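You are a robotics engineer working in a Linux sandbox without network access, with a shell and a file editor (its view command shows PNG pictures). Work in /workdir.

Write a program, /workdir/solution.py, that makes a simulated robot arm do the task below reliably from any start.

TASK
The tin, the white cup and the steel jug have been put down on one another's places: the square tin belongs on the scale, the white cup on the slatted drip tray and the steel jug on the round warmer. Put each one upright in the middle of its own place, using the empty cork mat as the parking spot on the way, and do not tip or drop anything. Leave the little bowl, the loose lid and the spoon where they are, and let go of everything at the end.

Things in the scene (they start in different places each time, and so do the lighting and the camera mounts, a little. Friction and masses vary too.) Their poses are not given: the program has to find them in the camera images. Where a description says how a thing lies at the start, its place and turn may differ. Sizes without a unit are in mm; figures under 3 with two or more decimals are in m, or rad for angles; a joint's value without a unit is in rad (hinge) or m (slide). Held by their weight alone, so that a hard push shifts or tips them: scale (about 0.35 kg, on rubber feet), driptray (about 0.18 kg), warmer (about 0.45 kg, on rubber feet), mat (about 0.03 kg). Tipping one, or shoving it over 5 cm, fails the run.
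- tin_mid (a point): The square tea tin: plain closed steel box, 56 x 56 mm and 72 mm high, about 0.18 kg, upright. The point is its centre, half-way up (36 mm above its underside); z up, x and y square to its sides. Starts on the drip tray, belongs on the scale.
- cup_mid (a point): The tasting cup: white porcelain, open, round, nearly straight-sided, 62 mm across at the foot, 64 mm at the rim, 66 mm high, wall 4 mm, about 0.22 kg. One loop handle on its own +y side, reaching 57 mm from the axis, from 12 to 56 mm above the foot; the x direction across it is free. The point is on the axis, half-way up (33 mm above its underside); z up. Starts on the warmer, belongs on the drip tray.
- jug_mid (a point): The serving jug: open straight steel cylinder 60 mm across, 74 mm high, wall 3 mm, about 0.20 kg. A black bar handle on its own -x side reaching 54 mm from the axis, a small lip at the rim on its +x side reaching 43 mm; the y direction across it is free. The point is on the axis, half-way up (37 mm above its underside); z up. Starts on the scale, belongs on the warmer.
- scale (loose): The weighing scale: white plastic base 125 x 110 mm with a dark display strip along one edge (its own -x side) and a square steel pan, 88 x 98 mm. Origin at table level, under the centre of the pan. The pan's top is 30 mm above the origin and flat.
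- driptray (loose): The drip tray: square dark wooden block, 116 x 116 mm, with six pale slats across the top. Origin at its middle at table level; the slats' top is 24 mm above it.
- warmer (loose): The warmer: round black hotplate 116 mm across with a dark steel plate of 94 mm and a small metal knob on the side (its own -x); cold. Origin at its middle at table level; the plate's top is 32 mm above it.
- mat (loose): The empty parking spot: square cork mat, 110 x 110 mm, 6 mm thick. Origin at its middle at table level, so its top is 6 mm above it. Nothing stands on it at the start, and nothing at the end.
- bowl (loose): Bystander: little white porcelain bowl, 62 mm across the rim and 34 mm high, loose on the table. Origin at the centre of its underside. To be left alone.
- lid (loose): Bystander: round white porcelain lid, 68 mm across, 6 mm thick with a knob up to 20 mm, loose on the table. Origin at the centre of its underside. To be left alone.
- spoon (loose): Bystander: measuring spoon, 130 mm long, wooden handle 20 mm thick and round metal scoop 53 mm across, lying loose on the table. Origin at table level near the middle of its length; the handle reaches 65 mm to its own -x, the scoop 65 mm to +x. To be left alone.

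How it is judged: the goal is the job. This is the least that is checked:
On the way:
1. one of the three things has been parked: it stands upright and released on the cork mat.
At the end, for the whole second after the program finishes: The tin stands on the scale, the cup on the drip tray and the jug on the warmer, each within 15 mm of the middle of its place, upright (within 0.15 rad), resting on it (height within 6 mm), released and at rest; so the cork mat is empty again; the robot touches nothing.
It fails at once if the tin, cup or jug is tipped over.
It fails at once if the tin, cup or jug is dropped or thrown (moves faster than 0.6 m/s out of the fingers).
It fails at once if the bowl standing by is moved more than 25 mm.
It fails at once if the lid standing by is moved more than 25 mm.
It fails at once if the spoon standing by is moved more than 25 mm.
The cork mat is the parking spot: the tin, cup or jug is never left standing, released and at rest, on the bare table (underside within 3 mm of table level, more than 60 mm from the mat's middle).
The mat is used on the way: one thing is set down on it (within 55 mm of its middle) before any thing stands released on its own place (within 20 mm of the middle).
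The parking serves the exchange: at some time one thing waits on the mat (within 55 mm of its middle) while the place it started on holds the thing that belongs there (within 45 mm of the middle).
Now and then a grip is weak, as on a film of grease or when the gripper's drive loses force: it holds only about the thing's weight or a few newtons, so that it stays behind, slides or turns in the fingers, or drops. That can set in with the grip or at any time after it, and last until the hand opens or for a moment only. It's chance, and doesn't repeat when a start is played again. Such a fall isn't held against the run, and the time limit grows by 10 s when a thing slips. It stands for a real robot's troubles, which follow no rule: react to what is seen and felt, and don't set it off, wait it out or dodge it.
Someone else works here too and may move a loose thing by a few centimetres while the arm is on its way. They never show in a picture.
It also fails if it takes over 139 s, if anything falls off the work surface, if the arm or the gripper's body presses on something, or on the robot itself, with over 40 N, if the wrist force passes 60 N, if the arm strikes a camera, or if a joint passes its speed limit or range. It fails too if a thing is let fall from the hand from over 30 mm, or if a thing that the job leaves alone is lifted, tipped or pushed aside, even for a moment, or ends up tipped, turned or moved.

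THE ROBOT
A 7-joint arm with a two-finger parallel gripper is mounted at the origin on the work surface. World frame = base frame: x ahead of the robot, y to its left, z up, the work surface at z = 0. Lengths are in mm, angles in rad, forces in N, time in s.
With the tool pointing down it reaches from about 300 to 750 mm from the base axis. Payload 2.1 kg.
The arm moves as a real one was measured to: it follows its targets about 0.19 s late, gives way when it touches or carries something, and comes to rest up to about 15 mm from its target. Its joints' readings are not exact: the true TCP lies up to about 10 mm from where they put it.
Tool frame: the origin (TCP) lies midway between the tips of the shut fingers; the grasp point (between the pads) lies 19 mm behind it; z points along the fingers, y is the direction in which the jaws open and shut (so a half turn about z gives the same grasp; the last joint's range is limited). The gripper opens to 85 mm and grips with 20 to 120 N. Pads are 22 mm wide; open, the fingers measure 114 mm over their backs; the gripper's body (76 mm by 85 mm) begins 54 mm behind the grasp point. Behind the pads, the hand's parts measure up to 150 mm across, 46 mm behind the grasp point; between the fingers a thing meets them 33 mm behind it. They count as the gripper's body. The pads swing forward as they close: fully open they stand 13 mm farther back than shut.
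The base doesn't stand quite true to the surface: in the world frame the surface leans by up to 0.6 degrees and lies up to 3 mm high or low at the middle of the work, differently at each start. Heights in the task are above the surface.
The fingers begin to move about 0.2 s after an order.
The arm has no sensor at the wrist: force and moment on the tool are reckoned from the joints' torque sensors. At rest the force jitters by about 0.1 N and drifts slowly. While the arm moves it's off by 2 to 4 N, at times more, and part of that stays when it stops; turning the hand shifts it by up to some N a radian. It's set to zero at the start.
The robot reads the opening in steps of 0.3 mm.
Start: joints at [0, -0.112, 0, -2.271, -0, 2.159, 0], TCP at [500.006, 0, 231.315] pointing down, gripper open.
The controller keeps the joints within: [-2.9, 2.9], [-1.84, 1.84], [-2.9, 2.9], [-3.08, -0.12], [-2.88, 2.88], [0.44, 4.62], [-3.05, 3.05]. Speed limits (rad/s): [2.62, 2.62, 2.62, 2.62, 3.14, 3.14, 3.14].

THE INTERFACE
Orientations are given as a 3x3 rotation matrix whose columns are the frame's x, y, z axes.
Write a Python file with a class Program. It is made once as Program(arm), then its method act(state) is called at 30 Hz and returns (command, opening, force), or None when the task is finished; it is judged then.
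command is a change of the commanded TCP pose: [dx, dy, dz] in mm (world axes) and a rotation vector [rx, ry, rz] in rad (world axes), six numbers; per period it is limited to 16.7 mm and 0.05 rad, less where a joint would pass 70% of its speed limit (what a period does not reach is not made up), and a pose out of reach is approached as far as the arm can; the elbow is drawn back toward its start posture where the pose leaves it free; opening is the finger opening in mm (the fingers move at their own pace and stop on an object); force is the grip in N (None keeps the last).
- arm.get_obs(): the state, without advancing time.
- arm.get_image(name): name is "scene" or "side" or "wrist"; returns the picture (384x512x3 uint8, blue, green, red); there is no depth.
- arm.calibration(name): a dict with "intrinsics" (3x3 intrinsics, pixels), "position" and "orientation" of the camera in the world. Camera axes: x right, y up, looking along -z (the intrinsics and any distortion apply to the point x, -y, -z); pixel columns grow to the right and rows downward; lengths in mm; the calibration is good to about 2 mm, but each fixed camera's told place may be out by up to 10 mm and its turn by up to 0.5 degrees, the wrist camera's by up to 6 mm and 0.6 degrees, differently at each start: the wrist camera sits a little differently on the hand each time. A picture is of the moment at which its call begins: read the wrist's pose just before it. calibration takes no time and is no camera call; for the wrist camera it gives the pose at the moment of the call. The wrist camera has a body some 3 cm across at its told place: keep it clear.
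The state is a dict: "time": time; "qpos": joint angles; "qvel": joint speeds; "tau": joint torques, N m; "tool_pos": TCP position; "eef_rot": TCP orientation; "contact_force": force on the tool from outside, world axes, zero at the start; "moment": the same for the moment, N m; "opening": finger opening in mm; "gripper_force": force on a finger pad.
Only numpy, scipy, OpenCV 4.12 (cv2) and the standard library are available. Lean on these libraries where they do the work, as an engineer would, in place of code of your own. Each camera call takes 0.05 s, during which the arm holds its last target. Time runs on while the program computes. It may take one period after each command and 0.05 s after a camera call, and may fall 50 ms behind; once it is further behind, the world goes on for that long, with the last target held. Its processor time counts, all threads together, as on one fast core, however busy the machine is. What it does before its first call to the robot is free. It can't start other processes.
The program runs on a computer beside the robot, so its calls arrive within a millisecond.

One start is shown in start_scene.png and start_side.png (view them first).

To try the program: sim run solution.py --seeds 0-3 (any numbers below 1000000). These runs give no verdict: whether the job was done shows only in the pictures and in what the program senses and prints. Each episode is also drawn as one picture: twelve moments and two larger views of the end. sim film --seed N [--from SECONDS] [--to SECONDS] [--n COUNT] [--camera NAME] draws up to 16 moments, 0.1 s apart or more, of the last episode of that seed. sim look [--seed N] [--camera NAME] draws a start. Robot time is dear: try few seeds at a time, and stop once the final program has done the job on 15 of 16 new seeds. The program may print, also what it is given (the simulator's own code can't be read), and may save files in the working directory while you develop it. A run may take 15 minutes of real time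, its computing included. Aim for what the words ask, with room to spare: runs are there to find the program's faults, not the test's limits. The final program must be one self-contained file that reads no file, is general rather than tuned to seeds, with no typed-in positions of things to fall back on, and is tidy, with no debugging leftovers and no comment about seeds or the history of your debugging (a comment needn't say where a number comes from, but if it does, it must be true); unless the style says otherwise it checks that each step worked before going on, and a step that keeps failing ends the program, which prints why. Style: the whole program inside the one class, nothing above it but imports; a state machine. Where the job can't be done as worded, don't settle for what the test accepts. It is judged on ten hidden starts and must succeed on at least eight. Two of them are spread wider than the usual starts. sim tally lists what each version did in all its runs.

View /workdir/start_scene.png

View /workdir/start_side.png

```bash
cd /workdir; ls -la; sim --help; sim run --help; sim look --help; sim film --help; nproc; python3 -c "import cv2,scipy,numpy;print(cv2.__version__,scipy.__version__,numpy.__version__)"
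```

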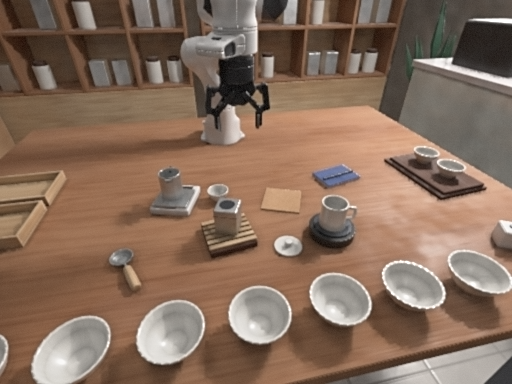

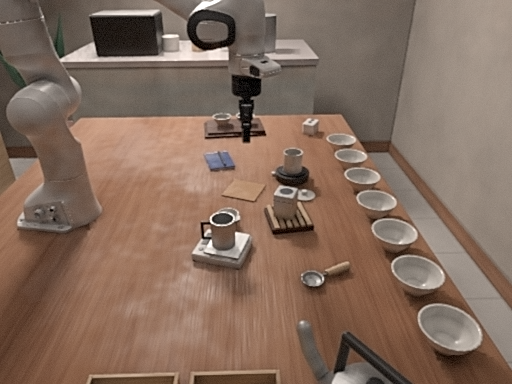

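```text
total 564
drwxr-xr-x  3 agent agent   4096 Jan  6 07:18 .
drwxr-xr-x 23 root  root    4096 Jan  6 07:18 ..
drwxr-xr-x  2 agent agent   4096 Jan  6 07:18 pics
-rw-r--r--  1 agent agent 277665 Jan  1  1970 start_scene.png
-rw-r--r--  1 agent agent 286016 Jan  1  1970 start_side.png
usage: sim [-h] {run,look,film,tally} ...

positional arguments:
  {run,look,film,tally}

options:
  -h, --help            show this help message and exit
usage: sim run [-h] [--seeds SEEDS] [--film] program

positional arguments:
  program

options:
  -h, --help     show this help message and exit
  --seeds SEEDS
  --film
usage: sim look [-h] [--seed SEED] [--camera CAMERA]

options:
  -h, --help       show this help message and exit
  --seed SEED
  --camera CAMERA
usage: sim film [-h] [--seed SEED] [--from START] [--to STOP] [--n N]
                [--camera CAMERA]

options:
  -h, --help       show this help message and exit
  --seed SEED
  --from START
  --to STOP
  --n N
  --camera CAMERA
4
4.12.0 1.16.1 2.3.5
```

```bash
cd /workdir; for s in 0 1 2 3; do sim look --seed $s; done; sim look --seed 0 --camera wrist; ls pics; sim tally
```

```text
picture: /workdir/pics/look_1.png
picture: /workdir/pics/look_2.png
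picture: /workdir/pics/look_3.png
picture: /workdir/pics/look_4.png
picture: /workdir/pics/look_5.png
look_1.png
look_2.png
look_3.png
look_4.png
look_5.png
no runs yet
```

```bash
cd /workdir; python3 -c "
import cv2
for i in range(1,6): print(cv2.imread(f'pics/look_{i}.png').shape)"
```

View /workdir/pics/look_1.png

View /workdir/pics/look_5.png

```text
(384, 512, 3)
(384, 512, 3)
(384, 512, 3)
(384, 512, 3)
(384, 512, 3)
```

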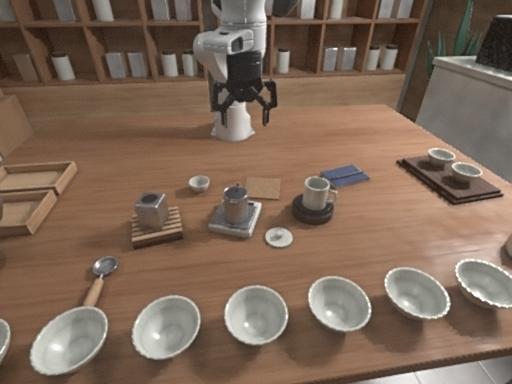

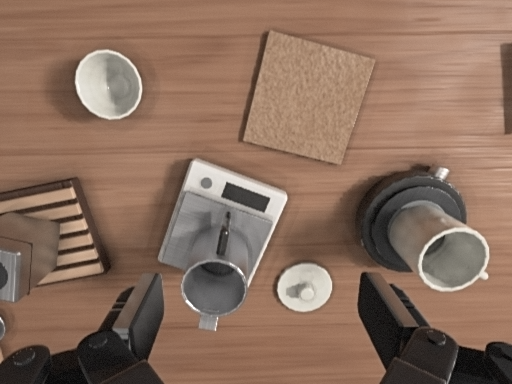

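```bash
cd /workdir; for s in 4 5 6 7 8 9 10 11; do sim look --seed $s; done >/dev/null; python3 -c "
import cv2,numpy as np
ims=[cv2.imread(f'pics/look_{i}.png')[100:340,40:480] for i in [2,3,4,6,7,8,9,10,11,12,13,1]]
cv2.imwrite('m.png',np.vstack([np.hstack(ims[i:i+3]) for i in range(0,12,3)]))"
mkdir -p dev; cat > dev/probe.py <<'E'
import numpy as np, cv2, pickle,time
class Program:
    def __init__(s,arm):
        s.arm=arm; s.n=0
    def act(s,st):
        np.set_printoptions(precision=4,suppress=True)
        print(st)
        for c in ['scene','side','wrist']:
            print(c,s.arm.calibration(c))
        return None
E
sim run dev/probe.py --seeds 0
```

View /workdir/m.png

```text
seed 0: ran (1.3 s)
  peaks (forces smoothed over 0.04 s; joint_speed as a share of its limit): {'wrist_N': 0.02, 'joint_speed': 0.0}
  printed:
    {'time': 0.0, 'qpos': array([-0.    , -0.1117,  0.    , -2.2699, -0.    ,  2.1595,  0.    ]), 'qvel': array([-0.0022, -0.0008, -0.0019,  0.0001,  0.0014,  0.0031,  0.0001]), 'tau': array([ -0.1539, -26.6508,  -0.2316,  22.6495,   0.6579,   2.3276,
            -0.0424]), 'tool_pos': array([500.4971,   0.0005, 231.8335]), 'eef_rot': array([[ 1.    , -0.    ,  0.0013],
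           [-0.    , -1.    , -0.    ],
           [ 0.0013,  0.    , -1.    ]]), 'contact_force': array([0., 0., 0.]), 'moment': array([-0.0026, -0.0017, -0.004 ]), 'gripper_force': 0.0, 'opening': 85.466}
    scene {'intrinsics': array([[284.398 ,   0.    , 254.7607],
           [  0.    , 284.398 , 192.8861],
           [  0.    ,   0.    ,   1.    ]]), 'position': array([1140.9787,  -82.9181,  510.2746]), 'orientation': array([[ 0.1501, -0.5698,  0.8079],
           [ 0.9886,  0.0754, -0.1304],
           [ 0.0134,  0.8183,  0.5746]])}
    side {'intrinsics': array([[397.2527,   0.    , 251.9688],
           [  0.    , 397.2527, 186.1887],
           [  0.    ,   0.    ,   1.    ]]), 'position': array([ 514.1939, -991.1305,  622.9296]), 'orientation': array([[ 0.9998,  0.0041, -0.018 ],
           [-0.0177,  0.4841, -0.8749],
           [ 0.0051,  0.875 ,  0.4841]])}
    wrist {'intrinsics': array([[337.5483,   0.    , 249.4713],
           [  0.    , 337.5483, 199.0754],
           [  0.    ,   0.    ,   1.    ]]), 'position': array([418.0599,  -3.0959, 374.8079]), 'orientation': array([[-0.0003, -0.9488, -0.3158],
           [ 1.    , -0.0002, -0.0006],
           [ 0.0005, -0.3158,  0.9488]])}
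1 run
```

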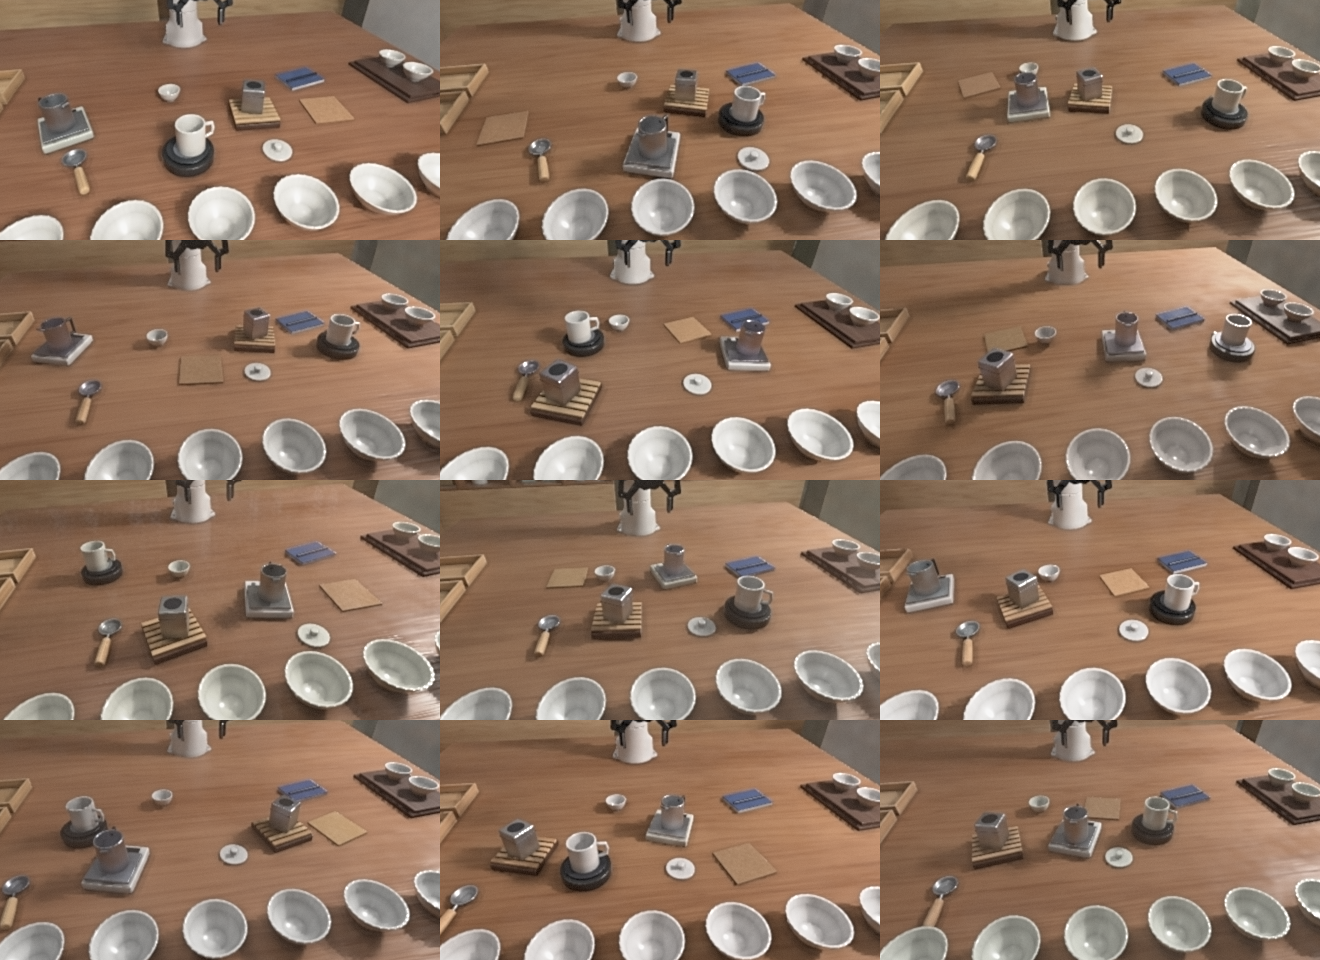

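```bash
cd /workdir; mkdir -p data; cat > dev/collect.py <<'E'
import numpy as np, cv2, pickle,time,os
from scipy.spatial.transform import Rotation as Rot
D=np.diag([1.,-1,-1])
class Program:
    def __init__(s,arm):
        s.arm=arm; s.g=None; s.log=[]; s.ims=[]; s.op=85
    def act(s,st):
        s.st=st
        if s.g is None:
            s.p=np.array([500.,0,231.3]); s.R=D.copy(); s.g=s.run()
        c=next(s.g,None)
        s.log.append((st,s.p.copy(),s.R.copy()))
        if c is None:
            n=len(os.listdir('data')); pickle.dump((s.log,s.ims),open(f'data/c{n}.pkl','wb')); print(n); return None
        return c,s.op,40
    def snap(s,n='wrist'):
        st=s.arm.get_obs(); c=s.arm.calibration(n); s.ims.append((n,st,c,s.arm.get_image(n)))
    def go(s,p,yaw,T,wait=0.7):
        p0=s.p.copy();R0=s.R.copy();R1=Rot.from_euler('z',yaw).as_matrix()@D
        rv=Rot.from_matrix(R1@R0.T).as_rotvec(); n=int(T*30); u0=0
        for i in range(1,n+1):
            t=i/n;u=t**3*(10-15*t+6*t*t)
            d=(np.array(p)-p0)*(u-u0); r=rv*(u-u0); u0=u
            s.p=s.p+d; s.R=Rot.from_rotvec(r).as_matrix()@s.R
            yield np.r_[d,r]
        for i in range(int(wait*30)): yield np.zeros(6)
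    def run(s):
        s.snap('scene');s.snap('side');s.snap()
        for p,y,T in [((480,-170,400),0,1.5),((480,170,400),0,1.5),((520,170,200),0,1.3),((520,100,200),1.4,1.6),((520,-170,200),0,2)]:
            yield from s.go(p,y,T); s.snap()
E
sim run dev/collect.py --seeds 0-3
```

```text
seed 0: ran (13.1 s)
  peaks (forces smoothed over 0.04 s; joint_speed as a share of its limit): {'wrist_N': 1.56, 'joint_speed': 0.52}
  printed:
    1
seed 1: ran (13.1 s)
  peaks (forces smoothed over 0.04 s; joint_speed as a share of its limit): {'wrist_N': 1.58, 'joint_speed': 0.52}
  printed:
    2
seed 2: ran (13.1 s)
  peaks (forces smoothed over 0.04 s; joint_speed as a share of its limit): {'wrist_N': 1.55, 'joint_speed': 0.52}
  printed:
    3
seed 3: ran (13.1 s)
  peaks (forces smoothed over 0.04 s; joint_speed as a share of its limit): {'wrist_N': 1.55, 'joint_speed': 0.52}
  printed:
    0
seed 0 drawn, picture: /workdir/pics/film_5_0.png
seed 1 drawn, picture: /workdir/pics/film_5_1.png
seed 2 drawn, picture: /workdir/pics/film_5_2.png
seed 3 drawn, picture: /workdir/pics/film_5_3.png
4 run
```

```bash
cd /workdir; cat > dev/v.py <<'E'
import pickle,cv2,numpy as np
from scipy.spatial.transform import Rotation as Rot
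np.set_printoptions(precision=2,suppress=True,linewidth=200)
rows=[]
for n in [1,2,3,0]:
    log,ims=pickle.load(open(f'data/c{n}.pkl','rb'))
    rows.append(np.hstack([ims[i][3] for i in (3,4,6)]))
    for nm,st,c,im in ims[2:4]:
        R=st['eef_rot'];print(R.T@(c['position']-st['tool_pos']),Rot.from_matrix(R.T@c['orientation']).as_euler('xyz',degrees=True),c['intrinsics'].ravel())
cv2.imwrite('m.png',np.vstack(rows))
for st,p,R in log[::5]:
    print(round(st['time'],2),p,st['tool_pos']-p,np.degrees(Rot.from_matrix(st['eef_rot']@R.T).as_rotvec()),st['contact_force'])
E
python3 dev/v.py
```

View /workdir/m.png

```text
[ -82.24    3.1  -143.08] [161.67   0.03 -90.02] [337.55   0.   249.47   0.   337.55 199.08   0.     0.     1.  ]
[ -82.24    3.1  -143.09] [161.67   0.03 -90.02] [337.55   0.   249.47   0.   337.55 199.08   0.     0.     1.  ]
[ -82.24    3.09 -143.09] [161.67   0.03 -90.02] [337.55   0.   249.47   0.   337.55 199.08   0.     0.     1.  ]
[ -82.24    3.09 -143.09] [161.67   0.03 -90.02] [337.55   0.   249.47   0.   337.55 199.08   0.     0.     1.  ]
[ -82.24    3.1  -143.09] [161.67   0.03 -90.02] [337.55   0.   249.47   0.   337.55 199.08   0.     0.     1.  ]
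[ -82.24    3.1  -143.09] [161.67   0.03 -90.02] [337.55   0.   249.47   0.   337.55 199.08   0.     0.     1.  ]
[ -82.24    3.1  -143.09] [161.67   0.03 -90.02] [337.55   0.   249.47   0.   337.55 199.08   0.     0.     1.  ]
[ -82.24    3.1  -143.09] [161.67   0.03 -90.02] [337.55   0.   249.47   0.   337.55 199.08   0.     0.     1.  ]
0.0 [500.    -0.02 231.32] [0.5  0.02 0.52] [ 0.   -0.08 -0.  ] [0. 0. 0.]
0.32 [499.62  -3.27 234.54] [ 0.88  3.27 -2.71] [-0.   -0.08 -0.  ] [-0.21  0.11  0.1 ]
0.48 [498.05 -16.62 247.79] [  2.65  16.28 -15.74] [ 0.   -0.1  -0.04] [-0.24  0.09 -0.11]
0.65 [495.12 -41.46 272.44] [  8.48  33.87 -35.29] [ 0.05 -0.48 -0.36] [-0.45 -0.13 -2.87]
0.82 [491.25 -74.41 305.14] [ 12.    45.61 -49.78] [ 0.22 -0.37 -0.56] [ 0.65  0.47 -3.35]
0.98 [ 487.13 -109.39  339.86] [ 12.97  48.17 -52.35] [ 0.41 -0.44 -0.71] [ 0.37  0.27 -2.49]
1.15 [ 483.56 -139.73  369.96] [ 11.19  42.15 -44.78] [ 0.47 -0.75 -0.81] [ 0.01 -1.02 -2.57]
1.32 [ 481.16 -160.15  390.23] [  8.22  30.   -30.95] [ 0.49 -1.1  -0.86] [-0.14 -0.8  -1.75]
1.48 [ 480.12 -168.96  398.97] [  4.85  15.89 -14.6 ] [ 0.48 -1.45 -0.84] [ 0.16 -1.55 -3.11]
1.65 [ 480. -170.  400.] [ 2.7   5.82 -1.94] [ 0.39 -1.69 -0.77] [-1.7  -0.14 -2.77]
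1.82 [ 480. -170.  400.] [3.32 3.05 0.44] [ 0.34 -1.67 -0.7 ] [-1.15 -1.58 -2.  ]
1.98 [ 480. -170.  400.] [ 4.11  3.03 -1.54] [ 0.33 -1.44 -0.64] [ 0.08 -1.73 -2.54]
2.15 [ 480. -170.  400.] [ 4.45  3.04 -2.37] [ 0.26 -1.32 -0.61] [-0.17 -1.92 -2.98]
2.32 [ 480. -170.  400.] [ 4.46  2.68 -2.12] [ 0.18 -1.33 -0.61] [-0.89 -1.5  -2.78]
2.53 [ 480.   -166.08  400.  ] [ 4.36 -1.65 -1.91] [ 0.1  -1.32 -0.6 ] [-0.66 -1.58 -3.19]
2.7 [ 480.   -144.02  400.  ] [  4.68 -22.27  -1.88] [ 0.03 -1.28 -0.45] [-1.81 -2.66 -4.03]
2.87 [480.   -98.64 400.  ] [  7.22 -55.75  -2.05] [-0.11 -0.98  0.4 ] [-0.15 -3.38 -1.05]
3.03 [480.   -35.13 400.  ] [ 12.68 -85.79  -1.48] [-0.44 -0.58  0.71] [ 0.54 -2.59 -2.56]
3.2 [480.    35.13 400.  ] [ 16.76 -94.68  -0.78] [-0.47 -0.54  0.99] [ 1.31 -1.98 -0.98]
3.37 [480.    98.64 400.  ] [ 15.8  -83.5    0.07] [-0.52 -0.69  1.27] [-0.12 -0.83 -3.92]
3.53 [480.   144.02 400.  ] [  8.98 -60.19  -0.71] [-0.7  -0.72  1.4 ] [ 0.01 -1.21 -0.99]
3.7 [480.   166.08 400.  ] [ -0.01 -33.19  -1.37] [-0.99 -0.81  1.36] [-1.66 -0.46 -2.58]
3.87 [480. 170. 400.] [ -2.36 -10.43  -0.93] [-0.9  -0.94  1.21] [-1.41 -0.15 -2.78]
4.03 [480. 170. 400.] [-0.46 -3.05 -1.49] [-0.7  -0.86  1.02] [-0.44  0.05 -1.99]
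4.2 [480. 170. 400.] [ 1.44 -3.7  -2.06] [-0.53 -0.74  0.85] [-0.87 -0.33 -0.98]
4.37 [480. 170. 400.] [ 2.   -4.26 -1.91] [-0.37 -0.71  0.78] [-1.67 -0.79 -1.06]
4.53 [480. 170. 400.] [ 1.74 -3.57 -1.62] [-0.25 -0.7   0.78] [-2.21 -1.38 -0.8 ]
4.75 [480.37 170.   398.16] [ 1.06 -2.76  0.45] [-0.1  -0.68  0.78] [-1.93 -0.58 -0.99]
4.92 [483.37 170.   383.14] [-1.98 -2.47 15.03] [-0.01 -0.6   0.77] [-2.3  -0.55 -0.69]
5.08 [489.97 170.   350.15] [-7.71 -2.11 42.26] [ 0.04 -0.1   0.76] [ 0.68 -0.97  0.19]
5.25 [499.04 170.   304.81] [-9.44 -0.71 63.91] [ 0.33 -0.11  0.68] [-1.23 -0.02 -0.22]
5.42 [508.35 170.   258.24] [-9.11  0.74 67.06] [ 0.69 -0.    0.5 ] [ 0.11 -1.38 -1.4 ]
5.58 [515.58 170.   222.08] [-7.62  0.76 53.04] [0.79 0.26 0.41] [ 0.4  -0.64 -2.13]
5.75 [519.31 170.   203.45] [-5.05  0.25 28.97] [0.77 0.61 0.42] [ 0.19 -1.44 -1.67]
5.92 [520. 170. 200.] [-1.93  0.16  6.6 ] [0.72 0.95 0.45] [-1.68 -0.71 -4.26]
6.08 [520. 170. 200.] [-0.44  0.44 -1.01] [0.7  1.1  0.47] [-0.12  1.14 -1.64]
6.25 [520. 170. 200.] [-0.24  0.81 -0.98] [0.69 1.04 0.51] [-0.3   0.68 -0.37]
6.42 [520. 170. 200.] [-0.22  0.92 -0.99] [0.67 1.02 0.52] [-0.05  0.74 -0.18]
6.58 [520. 170. 200.] [-0.17  0.81 -1.02] [0.65 1.01 0.52] [-0.16  1.05  0.21]
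6.8 [520.   169.64 200.  ] [-0.14  1.06 -1.05] [0.61 1.01 0.11] [-0.19  1.04  0.53]
6.97 [520.   166.59 200.  ] [-0.13  4.08 -1.06] [ 0.56  1.02 -3.39] [-0.47  1.19  0.36]
7.13 [520.   159.34 200.  ] [ 0.19 10.33 -1.08] [ 0.38  1.   -9.85] [-0.33 -0.89 -1.89]
7.3 [520.   148.28 200.  ] [ 1.68 16.72 -1.12] [  0.29   1.   -15.99] [-2.18  0.2  -3.03]
7.47 [520. 135. 200.] [ 3.97 21.3  -1.32] [  0.19   1.   -20.21] [-0.45 -0.33 -2.87]
7.63 [520.   121.72 200.  ] [ 5.05 22.14 -1.77] [  0.09   1.07 -21.96] [-1.04  0.04 -2.09]
7.8 [520.   110.66 200.  ] [ 5.54 18.85 -1.77] [  0.05   1.08 -20.56] [-0.13 -0.66 -2.2 ]
7.97 [520.   103.41 200.  ] [ 5.51 13.38 -1.53] [  0.07   1.05 -15.82] [-0.59 -0.01 -2.69]
8.13 [520.   100.36 200.  ] [ 5.14  7.75 -1.36] [ 0.11  1.04 -9.68] [-2.32 -1.97 -2.73]
8.3 [520. 100. 200.] [ 4.69  4.15 -1.3 ] [ 0.14  1.03 -4.84] [-1.17 -0.59 -1.89]
8.47 [520. 100. 200.] [ 4.35  3.66 -1.3 ] [ 0.16  1.03 -3.08] [-1.73 -0.77 -2.33]
8.63 [520. 100. 200.] [ 4.28  3.64 -1.34] [ 0.16  1.03 -2.65] [-1.53  0.04 -3.22]
8.8 [520. 100. 200.] [ 4.27  3.64 -1.35] [ 0.16  1.03 -2.55] [-1.64  0.43 -2.9 ]
8.97 [520. 100. 200.] [ 4.27  3.64 -1.35] [ 0.16  1.03 -2.53] [-1.58  0.51 -3.02]
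9.18 [520.    98.63 200.  ] [ 4.27  5.01 -1.35] [ 0.17  1.03 -2.11] [-1.67  0.56 -3.04]
9.35 [520.    90.42 200.  ] [ 4.33 12.48 -1.4 ] [0.19 1.03 0.25] [-2.47  1.08 -3.22]
9.52 [520.    72.05 200.  ] [ 4.64 24.96 -1.58] [0.21 1.03 4.77] [-1.12  0.5  -1.18]
9.68 [520.    43.33 200.  ] [ 5.29 38.05 -1.78] [0.25 1.04 9.17] [-1.65  1.06 -1.96]
9.85 [520.     6.41 200.  ] [ 5.96 48.14 -1.81] [ 0.3   1.02 12.74] [-2.28  0.65 -2.66]
10.02 [520. -35. 200.] [ 6.19 53.26 -1.58] [ 0.37  0.97 14.97] [-0.82  1.54 -1.04]
10.18 [520.   -76.41 200.  ] [ 5.63 52.76 -1.22] [ 0.41  0.87 15.52] [-0.45 -0.2  -2.4 ]
10.35 [ 520.   -113.33  200.  ] [ 2.65 47.06 -0.99] [ 0.41  0.71 14.32] [-0.41 -0.89 -3.16]
10.52 [ 520.   -142.05  200.  ] [-2.42 37.61 -0.2 ] [ 0.36  0.51 11.59] [-0.15  0.44 -2.15]
10.68 [ 520.   -160.42  200.  ] [-5.19 25.47  2.06] [0.2  0.2  7.83] [-0.28 -1.05 -3.43]
10.85 [ 520.   -168.63  200.  ] [-5.23 12.73  2.71] [-0.01  0.03  3.87] [-0.75  0.24 -0.61]
11.02 [ 520. -170.  200.] [-4.33  3.31  1.83] [-0.15  0.04  0.81] [ 0.74 -0.87 -2.41]
11.18 [ 520. -170.  200.] [-3.58 -0.15  1.01] [-0.2   0.08 -0.43] [ 0.14 -0.36 -1.64]
11.35 [ 520. -170.  200.] [-3.03  0.17  0.86] [-0.2   0.08 -0.71] [-0.59 -0.4  -2.91]
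11.52 [ 520. -170.  200.] [-2.73  0.78  0.93] [-0.17  0.06 -0.77] [-1.03 -0.55 -3.31]
11.68 [ 520. -170.  200.] [-2.69  0.82  0.92] [-0.14  0.05 -0.8 ] [-1.29 -0.56 -3.22]
```

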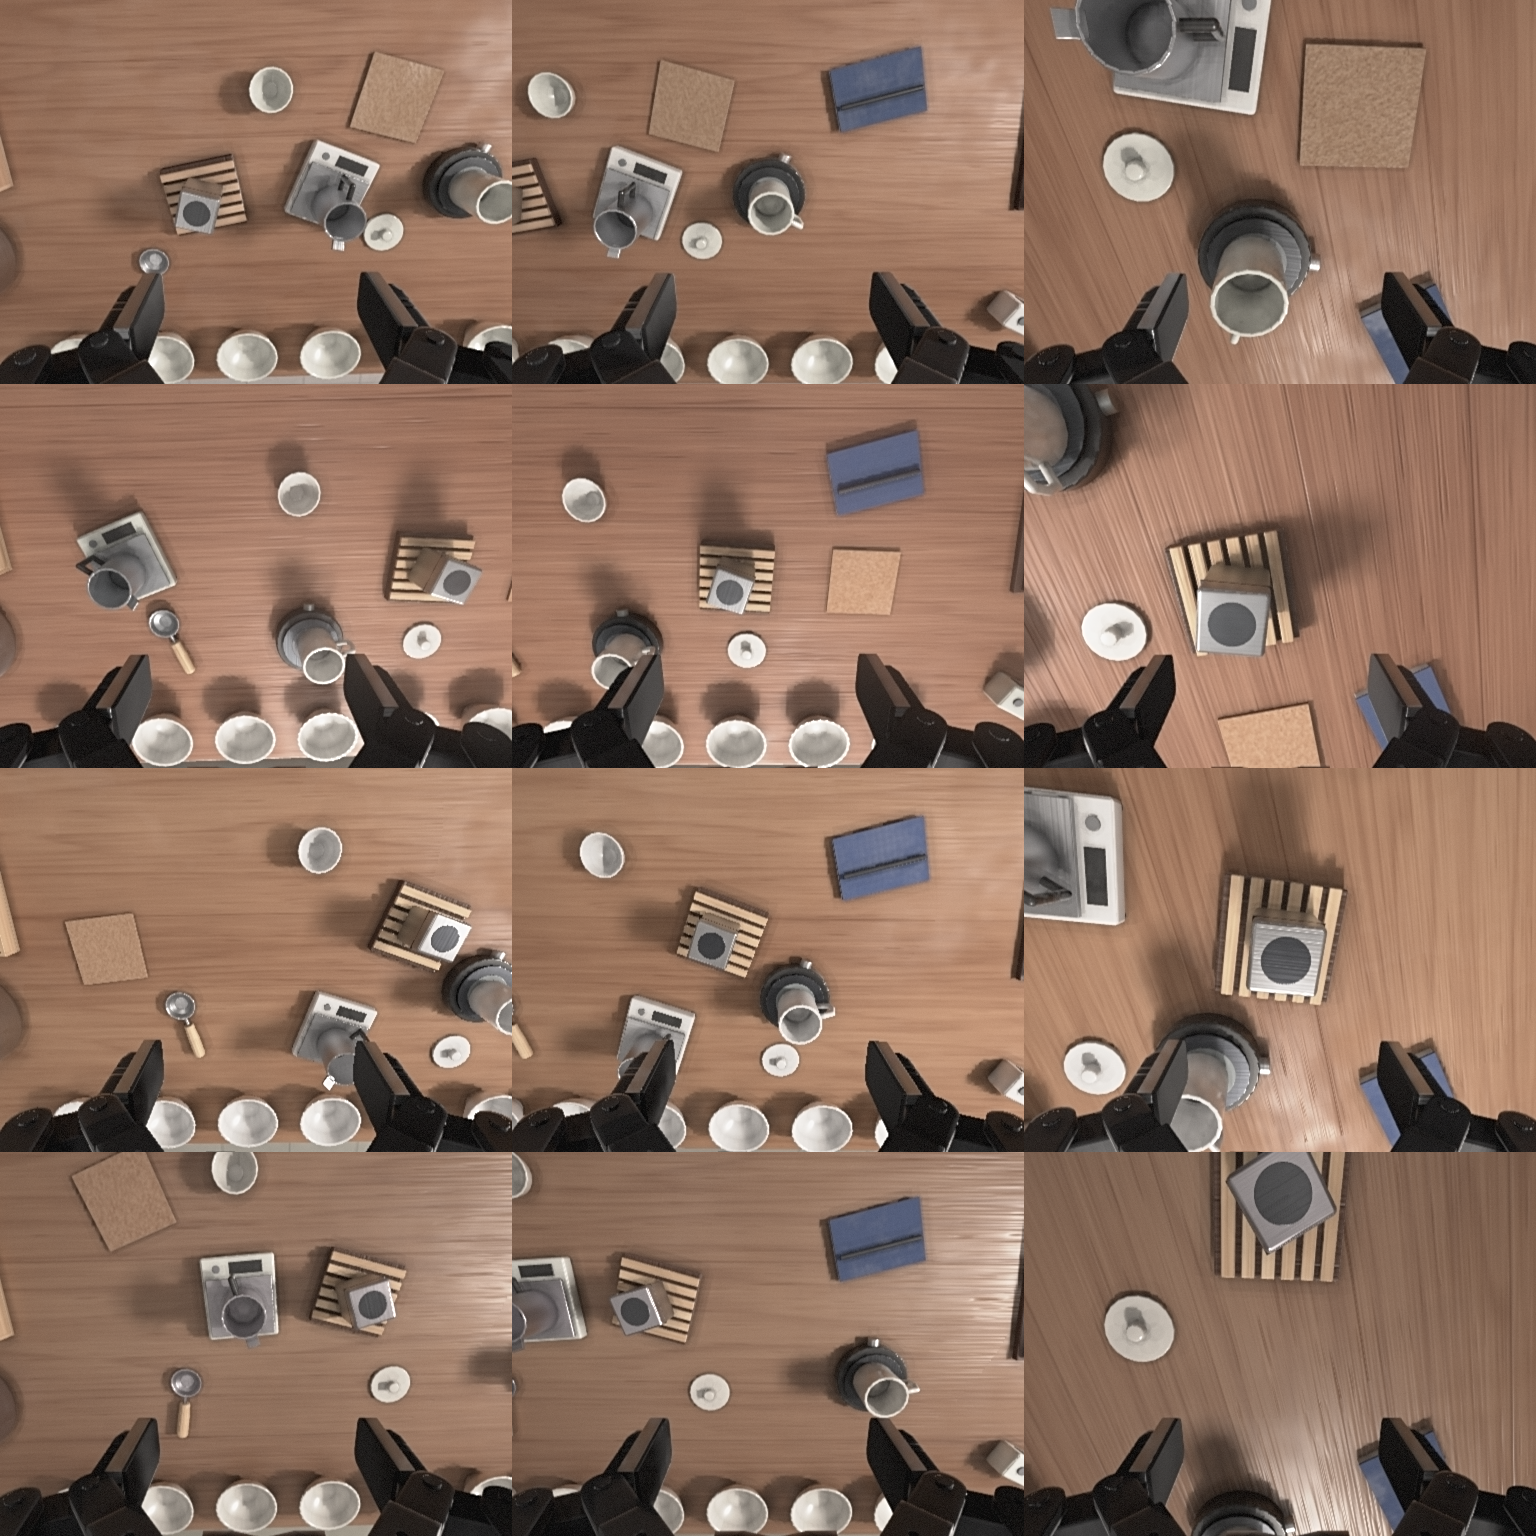

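```bash
cd /workdir; for s in $(seq 4 27); do sim look --seed $s --camera wrist; done | tail -1; cat > dev/v2.py <<'E'
import pickle,cv2,numpy as np
L=lambda n:pickle.load(open(f'data/c{n}.pkl','rb'))[1]
a=L(1)[2][3]; b=L(3)[6][3]; c=L(1)[6][3]; d=L(2)[6][3]
z=lambda im,x,y:cv2.resize(im[y:y+190,x:x+190],None,fx=2.7,fy=2.7,interpolation=cv2.INTER_CUBIC)
cv2.imwrite('m.png',np.vstack([np.hstack([z(a,130,150),z(b,160,80),z(c,140,170)]),np.hstack([z(d,110,110),z(c,20,0),z(a,10,194)])]))
rows=[]
for n in [1,2,3,0]:
    im=L(n)[3 if n!=2 else 4][3]; f=np.log(cv2.GaussianBlur(im.astype(np.float32),(0,0),1)+8)
    rg=f[...,2]-f[...,1]; gb=f[...,1]-f[...,0]
    g=lambda x,s,o:np.clip((x-np.median(x))*s+128,0,255).astype(np.uint8)
    rows.append(np.hstack([g(rg,600,0),g(gb,600,0),g(gb-rg*np.median(gb)/np.median(rg),900,0)]))
cv2.imwrite('m2.png',np.vstack(rows))
E
python3 dev/v2.py
```

View /workdir/m.png

View /workdir/m2.png

```text
picture: /workdir/pics/look_37.png
```

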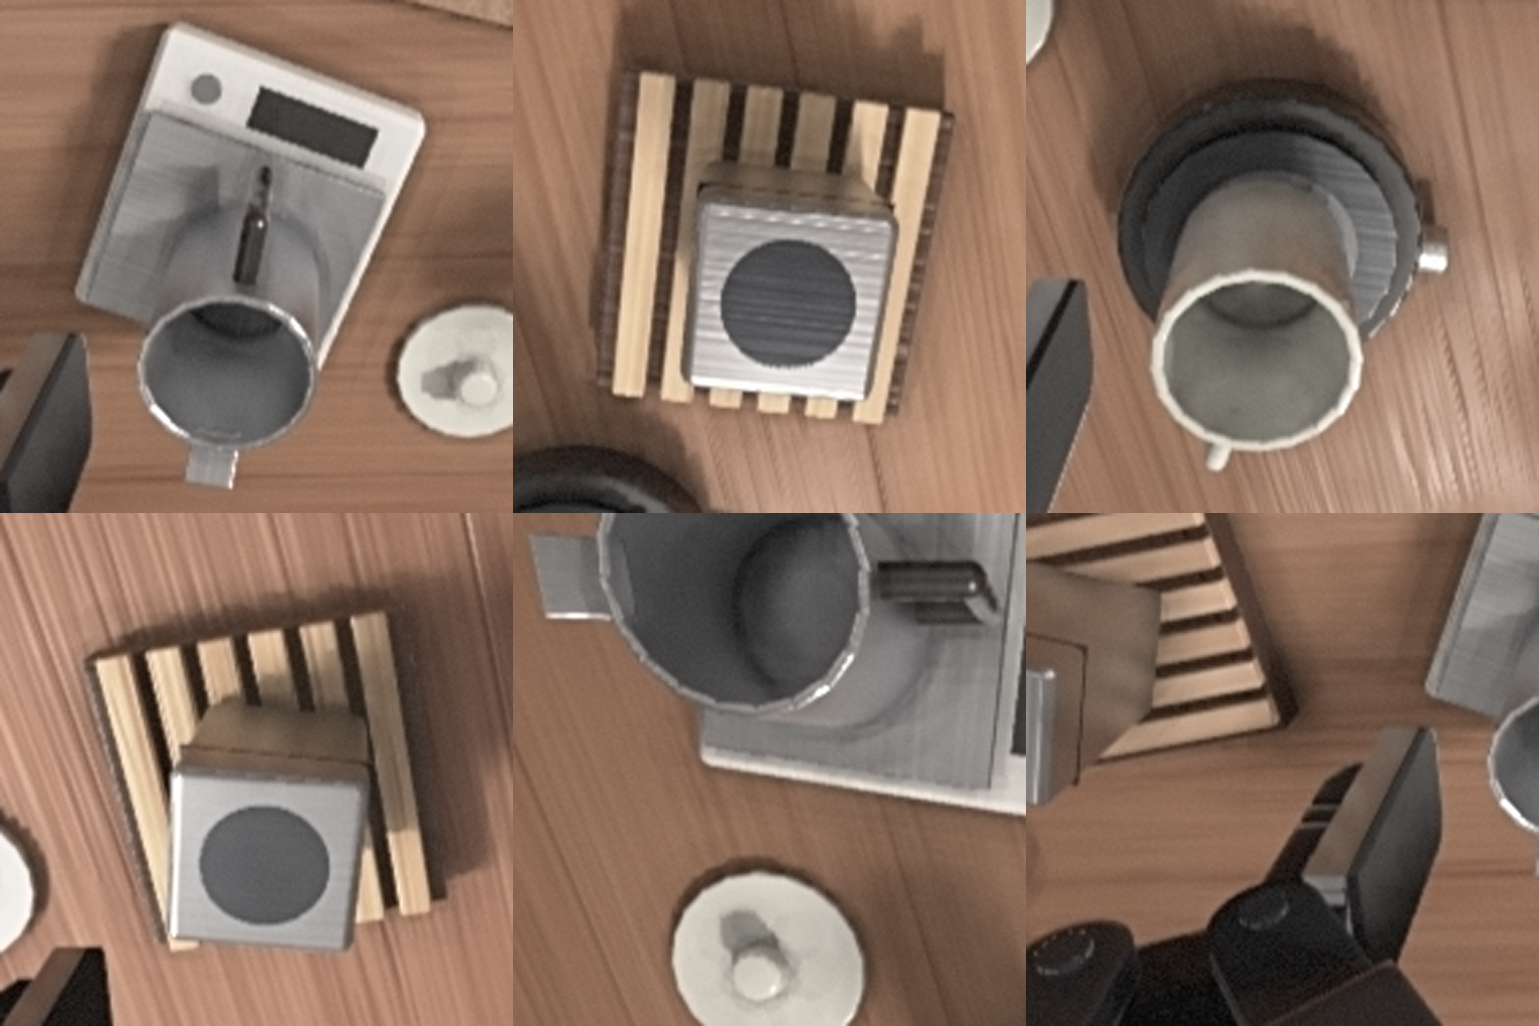

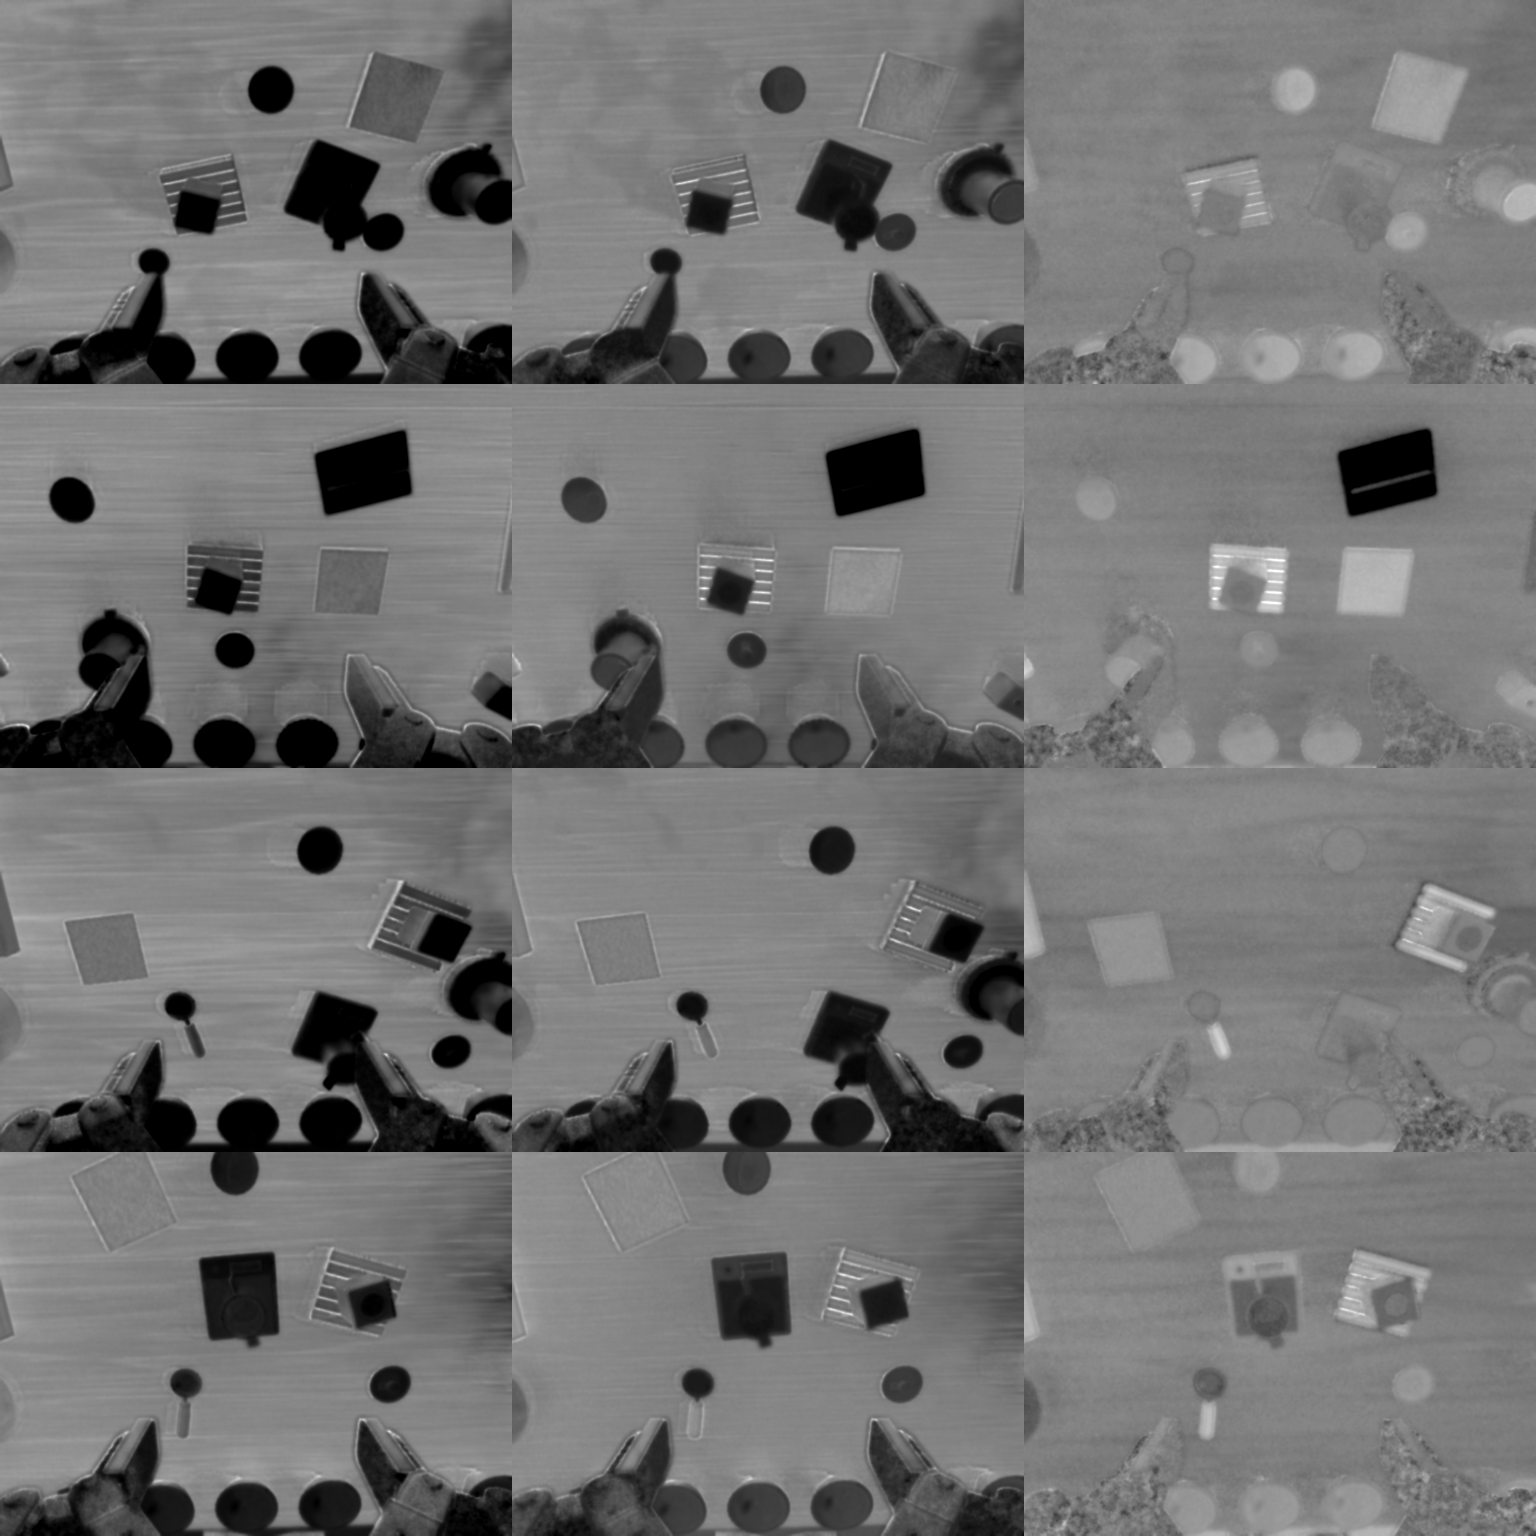

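```bash
cd /workdir; cat > dev/v3.py <<'E'
import pickle,cv2,numpy as np
A=[];B=[]
for n in range(14,38):
    im=cv2.imread(f'pics/look_{n}.png'); f=np.log(cv2.GaussianBlur(im.astype(np.float32),(0,0),1)+8)
    rg=f[...,2]-f[...,1]; gb=f[...,1]-f[...,0]
    g=lambda x,s,o:np.clip((x-np.median(x))*s+128,0,255).astype(np.uint8)
    A.append(cv2.resize(im,(320,240),interpolation=cv2.INTER_AREA));B.append(cv2.resize(g(gb-rg*np.median(gb)/np.median(rg),900,0),(320,240),interpolation=cv2.INTER_AREA))
for nm,X in(('m',A),('m2',B)): cv2.imwrite(nm+'.png',np.vstack([np.hstack(X[i:i+6]) for i in range(0,24,6)]))
E
python3 dev/v3.py
```

View /workdir/m.png

View /workdir/m2.png

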